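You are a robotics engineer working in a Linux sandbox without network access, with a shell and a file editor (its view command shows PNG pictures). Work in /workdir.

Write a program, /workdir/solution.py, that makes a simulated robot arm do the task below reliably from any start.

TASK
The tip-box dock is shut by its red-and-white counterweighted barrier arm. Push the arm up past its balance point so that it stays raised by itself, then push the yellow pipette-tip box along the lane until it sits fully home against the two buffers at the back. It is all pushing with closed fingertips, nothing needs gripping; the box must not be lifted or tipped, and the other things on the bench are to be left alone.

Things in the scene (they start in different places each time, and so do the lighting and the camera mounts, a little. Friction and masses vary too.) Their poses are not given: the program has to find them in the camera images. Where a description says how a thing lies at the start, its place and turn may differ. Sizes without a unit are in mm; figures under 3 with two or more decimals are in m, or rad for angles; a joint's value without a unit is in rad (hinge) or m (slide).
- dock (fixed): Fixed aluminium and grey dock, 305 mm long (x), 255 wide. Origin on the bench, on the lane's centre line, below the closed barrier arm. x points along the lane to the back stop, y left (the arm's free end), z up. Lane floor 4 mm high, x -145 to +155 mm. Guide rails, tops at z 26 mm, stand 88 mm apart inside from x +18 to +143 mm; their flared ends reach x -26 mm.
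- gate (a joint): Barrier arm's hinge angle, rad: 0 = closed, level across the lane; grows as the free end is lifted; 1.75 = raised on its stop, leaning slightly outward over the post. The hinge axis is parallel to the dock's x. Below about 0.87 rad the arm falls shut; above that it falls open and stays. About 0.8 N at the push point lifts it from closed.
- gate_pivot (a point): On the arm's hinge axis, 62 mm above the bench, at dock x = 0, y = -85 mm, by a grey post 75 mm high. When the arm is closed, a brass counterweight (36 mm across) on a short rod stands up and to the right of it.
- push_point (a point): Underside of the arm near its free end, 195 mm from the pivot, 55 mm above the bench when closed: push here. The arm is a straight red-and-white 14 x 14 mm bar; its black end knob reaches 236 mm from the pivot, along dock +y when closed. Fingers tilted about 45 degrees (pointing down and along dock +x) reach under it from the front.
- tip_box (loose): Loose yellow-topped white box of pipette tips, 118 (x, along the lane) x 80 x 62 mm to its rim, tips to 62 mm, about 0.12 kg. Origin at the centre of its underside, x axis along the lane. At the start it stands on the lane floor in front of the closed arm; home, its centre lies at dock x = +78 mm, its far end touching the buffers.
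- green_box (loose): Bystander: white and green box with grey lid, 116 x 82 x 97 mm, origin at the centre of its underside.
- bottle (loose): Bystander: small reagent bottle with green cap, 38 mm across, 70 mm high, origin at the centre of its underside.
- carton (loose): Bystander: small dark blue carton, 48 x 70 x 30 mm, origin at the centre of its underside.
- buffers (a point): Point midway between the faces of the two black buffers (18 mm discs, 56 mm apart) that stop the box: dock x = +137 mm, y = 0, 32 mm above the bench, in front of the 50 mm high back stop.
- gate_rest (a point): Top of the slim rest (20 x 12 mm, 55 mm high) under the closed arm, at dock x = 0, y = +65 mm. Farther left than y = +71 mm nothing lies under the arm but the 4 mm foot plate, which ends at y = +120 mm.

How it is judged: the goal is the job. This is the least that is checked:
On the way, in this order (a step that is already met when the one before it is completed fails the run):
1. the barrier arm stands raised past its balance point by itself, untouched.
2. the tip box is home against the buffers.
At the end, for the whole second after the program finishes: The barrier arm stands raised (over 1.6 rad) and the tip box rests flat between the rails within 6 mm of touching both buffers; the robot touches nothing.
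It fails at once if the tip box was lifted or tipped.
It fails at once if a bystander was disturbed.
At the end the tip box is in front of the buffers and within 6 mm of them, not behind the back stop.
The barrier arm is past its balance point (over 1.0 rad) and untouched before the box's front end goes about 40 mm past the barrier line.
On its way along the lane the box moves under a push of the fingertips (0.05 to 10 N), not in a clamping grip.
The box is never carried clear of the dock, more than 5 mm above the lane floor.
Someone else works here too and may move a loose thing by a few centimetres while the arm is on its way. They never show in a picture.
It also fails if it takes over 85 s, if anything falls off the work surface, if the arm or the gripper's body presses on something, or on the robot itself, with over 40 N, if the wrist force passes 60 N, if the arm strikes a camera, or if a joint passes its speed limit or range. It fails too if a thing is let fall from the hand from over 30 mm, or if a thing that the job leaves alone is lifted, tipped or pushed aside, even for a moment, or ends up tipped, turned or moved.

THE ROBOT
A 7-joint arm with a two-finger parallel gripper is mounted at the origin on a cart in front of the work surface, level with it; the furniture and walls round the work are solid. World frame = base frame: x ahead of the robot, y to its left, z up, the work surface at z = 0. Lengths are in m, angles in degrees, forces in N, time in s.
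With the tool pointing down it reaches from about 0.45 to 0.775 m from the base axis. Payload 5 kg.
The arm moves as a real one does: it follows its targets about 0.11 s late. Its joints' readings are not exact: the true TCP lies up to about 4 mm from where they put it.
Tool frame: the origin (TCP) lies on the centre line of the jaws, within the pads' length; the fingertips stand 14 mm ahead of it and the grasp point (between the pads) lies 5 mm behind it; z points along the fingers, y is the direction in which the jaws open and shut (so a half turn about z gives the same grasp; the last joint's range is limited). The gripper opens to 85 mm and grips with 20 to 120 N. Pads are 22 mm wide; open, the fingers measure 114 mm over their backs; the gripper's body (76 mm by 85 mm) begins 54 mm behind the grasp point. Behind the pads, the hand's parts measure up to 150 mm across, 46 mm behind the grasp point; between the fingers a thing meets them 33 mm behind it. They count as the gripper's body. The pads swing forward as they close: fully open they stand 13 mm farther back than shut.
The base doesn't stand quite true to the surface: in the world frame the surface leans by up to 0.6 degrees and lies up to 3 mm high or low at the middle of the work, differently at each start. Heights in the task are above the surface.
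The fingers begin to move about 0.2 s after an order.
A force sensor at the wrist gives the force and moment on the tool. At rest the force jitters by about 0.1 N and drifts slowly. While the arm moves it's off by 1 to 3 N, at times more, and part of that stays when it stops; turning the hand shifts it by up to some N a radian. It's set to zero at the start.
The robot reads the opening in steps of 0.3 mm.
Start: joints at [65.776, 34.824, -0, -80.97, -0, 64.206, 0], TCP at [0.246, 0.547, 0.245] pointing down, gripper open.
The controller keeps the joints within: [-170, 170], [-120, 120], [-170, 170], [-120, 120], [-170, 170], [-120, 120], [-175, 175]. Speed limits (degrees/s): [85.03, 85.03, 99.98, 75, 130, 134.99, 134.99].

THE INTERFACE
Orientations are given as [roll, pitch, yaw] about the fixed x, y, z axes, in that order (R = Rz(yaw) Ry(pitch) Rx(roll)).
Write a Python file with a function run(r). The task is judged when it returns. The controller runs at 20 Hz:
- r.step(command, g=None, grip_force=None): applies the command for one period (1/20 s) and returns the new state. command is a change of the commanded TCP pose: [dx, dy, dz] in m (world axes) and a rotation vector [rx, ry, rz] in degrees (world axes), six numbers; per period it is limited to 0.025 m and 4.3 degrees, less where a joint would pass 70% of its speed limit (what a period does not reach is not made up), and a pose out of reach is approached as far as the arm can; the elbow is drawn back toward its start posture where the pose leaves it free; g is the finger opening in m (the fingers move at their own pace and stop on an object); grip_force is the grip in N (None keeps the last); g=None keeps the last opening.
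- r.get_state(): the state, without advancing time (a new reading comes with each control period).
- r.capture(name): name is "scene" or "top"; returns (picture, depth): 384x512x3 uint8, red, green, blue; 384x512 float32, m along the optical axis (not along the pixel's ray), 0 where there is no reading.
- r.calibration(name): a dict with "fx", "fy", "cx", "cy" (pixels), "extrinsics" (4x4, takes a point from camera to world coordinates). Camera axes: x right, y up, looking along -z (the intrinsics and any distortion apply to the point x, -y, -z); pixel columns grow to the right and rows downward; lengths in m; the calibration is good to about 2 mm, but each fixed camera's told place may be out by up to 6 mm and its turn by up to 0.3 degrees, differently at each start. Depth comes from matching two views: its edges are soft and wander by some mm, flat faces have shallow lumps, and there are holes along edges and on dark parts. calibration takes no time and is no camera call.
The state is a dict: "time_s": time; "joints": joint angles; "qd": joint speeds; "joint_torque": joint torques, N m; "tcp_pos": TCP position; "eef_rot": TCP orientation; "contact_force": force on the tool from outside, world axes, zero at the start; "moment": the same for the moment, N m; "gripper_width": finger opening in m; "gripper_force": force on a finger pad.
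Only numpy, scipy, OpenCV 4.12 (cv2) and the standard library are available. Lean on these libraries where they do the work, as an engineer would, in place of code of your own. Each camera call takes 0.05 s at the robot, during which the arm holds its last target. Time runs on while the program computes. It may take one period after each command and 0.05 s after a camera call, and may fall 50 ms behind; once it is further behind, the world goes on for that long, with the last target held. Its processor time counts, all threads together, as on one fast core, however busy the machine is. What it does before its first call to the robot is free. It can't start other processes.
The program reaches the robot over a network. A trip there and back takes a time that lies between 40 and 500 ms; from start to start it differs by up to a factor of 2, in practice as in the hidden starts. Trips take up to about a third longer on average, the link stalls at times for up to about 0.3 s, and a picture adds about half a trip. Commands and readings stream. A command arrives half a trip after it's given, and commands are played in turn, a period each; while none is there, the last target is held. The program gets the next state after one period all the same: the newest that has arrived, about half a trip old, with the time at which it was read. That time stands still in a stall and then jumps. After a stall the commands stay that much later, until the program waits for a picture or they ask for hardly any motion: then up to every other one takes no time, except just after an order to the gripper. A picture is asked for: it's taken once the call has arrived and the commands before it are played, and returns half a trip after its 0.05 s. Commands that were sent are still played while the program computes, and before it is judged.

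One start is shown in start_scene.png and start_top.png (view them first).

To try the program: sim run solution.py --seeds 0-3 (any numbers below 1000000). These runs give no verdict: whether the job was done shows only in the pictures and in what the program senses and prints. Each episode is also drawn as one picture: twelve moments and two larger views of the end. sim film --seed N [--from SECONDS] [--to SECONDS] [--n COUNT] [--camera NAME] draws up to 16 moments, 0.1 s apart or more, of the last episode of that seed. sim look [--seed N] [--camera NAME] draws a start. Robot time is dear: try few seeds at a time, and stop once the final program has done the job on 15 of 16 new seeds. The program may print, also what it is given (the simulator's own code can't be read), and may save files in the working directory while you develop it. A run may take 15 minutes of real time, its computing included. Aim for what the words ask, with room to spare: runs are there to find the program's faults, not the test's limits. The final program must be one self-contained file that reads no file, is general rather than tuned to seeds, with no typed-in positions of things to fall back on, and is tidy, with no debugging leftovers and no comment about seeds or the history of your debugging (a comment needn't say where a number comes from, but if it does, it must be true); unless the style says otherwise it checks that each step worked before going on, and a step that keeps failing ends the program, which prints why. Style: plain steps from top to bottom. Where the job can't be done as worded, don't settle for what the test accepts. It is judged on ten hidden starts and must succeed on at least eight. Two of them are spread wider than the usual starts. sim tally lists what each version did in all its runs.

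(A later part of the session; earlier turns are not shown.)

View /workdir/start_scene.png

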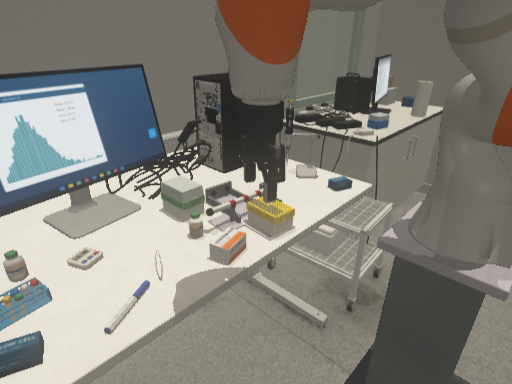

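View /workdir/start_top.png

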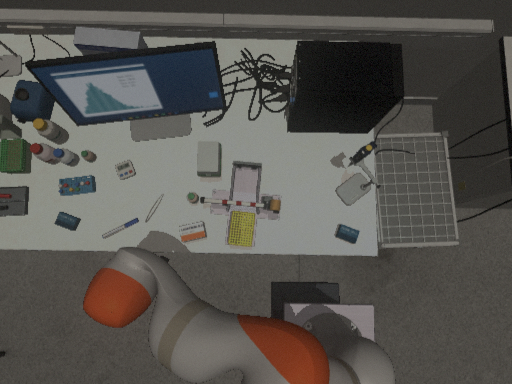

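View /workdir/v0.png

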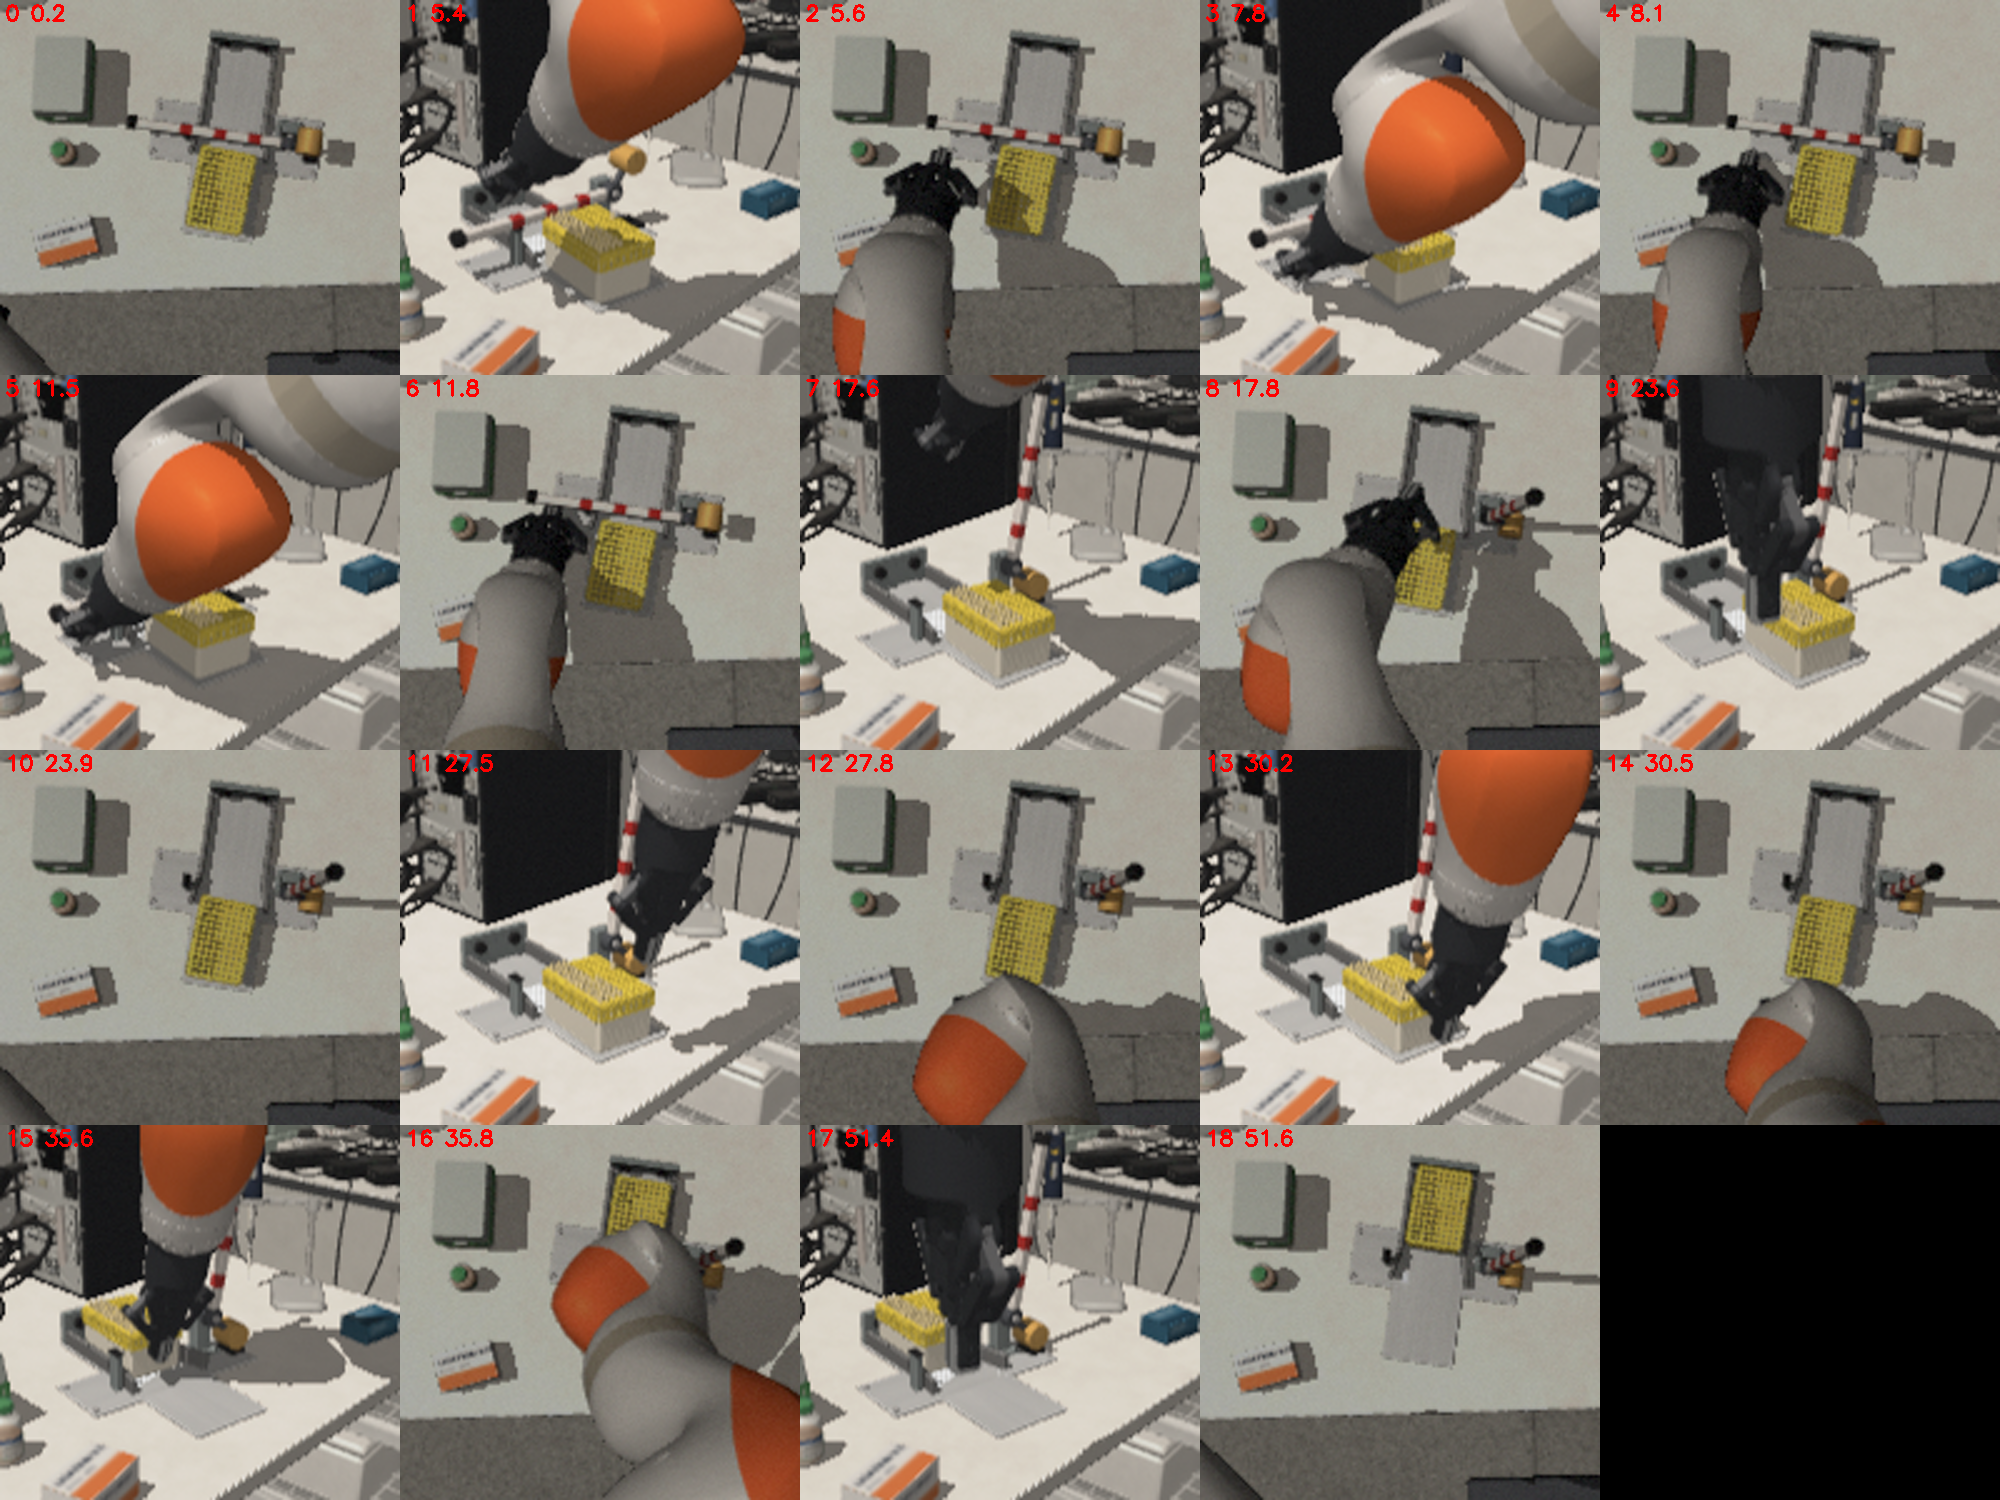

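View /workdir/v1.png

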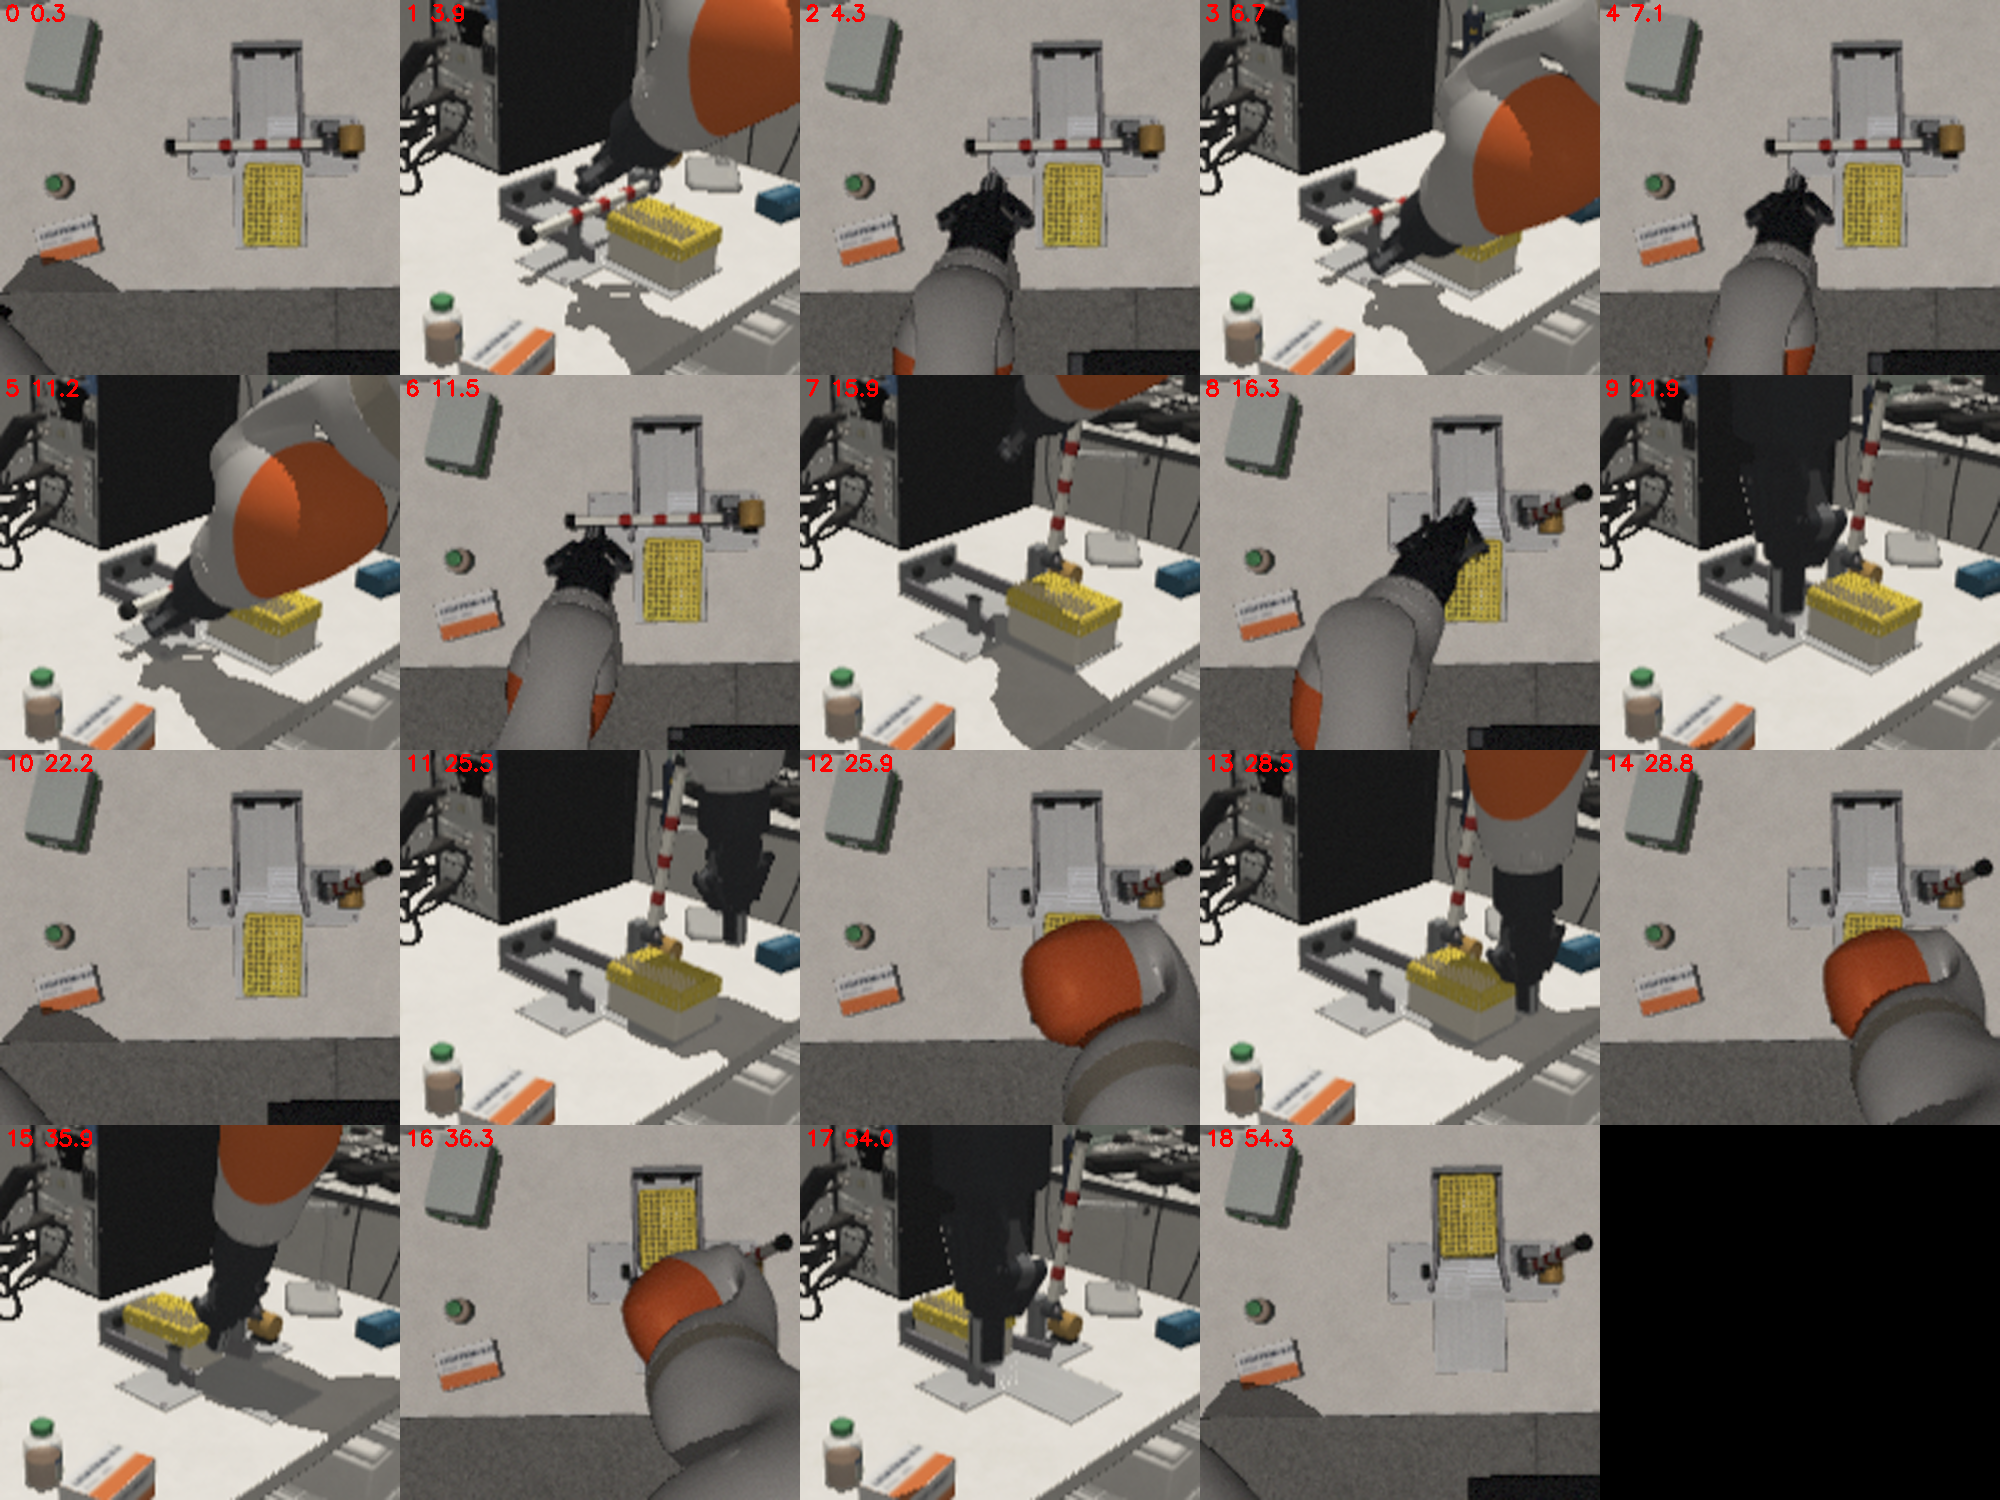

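```bash
cd /workdir; cat > he.py <<'E'
import pickle,sys,cv2,numpy as np, solution as S
from scipy.spatial.transform import Rotation as R
np.set_printoptions(precision=4,suppress=True,linewidth=170)
class Rep:
    def __init__(s,e):s.e=e
    def capture(s,n):return s.e[1]
    def calibration(s,n):return s.e[2]
def view(e):return S.View(Rep(e),e[0])
def pose(e):
    r=R.from_euler('xyz',e[3]['eef_rot'],degrees=True);return e[3]['tcp_pos']+r.apply([0,0,.014]),r
if __name__=='__main__':
  T=[]
  for k in (0,1):
    L=pickle.load(open(f'data/r{k}.pkl','rb'));row=[]
    for i in (2,4,8,9):
        e=L['im'][i];v=view(e);p,r=pose(e)
        g=np.arange(-.08,.08,.0004);Y,Z=np.meshgrid(g,-g-.04)
        loc=np.c_[0*Y.ravel(),Y.ravel(),Z.ravel()]
        if i==9:
            uv=v.project(p)[0]+np.c_[Y.ravel(),-Z.ravel()]*700
        else: uv=v.project(p+r.apply(loc))
        uv=uv.reshape(400,400,2).astype('f4')
        a=cv2.remap(v.rgb,uv[...,0],uv[...,1],cv2.INTER_LINEAR)[...,::-1];a=((a/255)**.6*255).astype('u1').copy()
        cv2.drawMarker(a,(200,100),(0,0,255));row.append(a)
    T.append(np.hstack(row))
  cv2.imwrite('v0.png',np.vstack(T))
E
python3 he.py
```

View /workdir/v0.png

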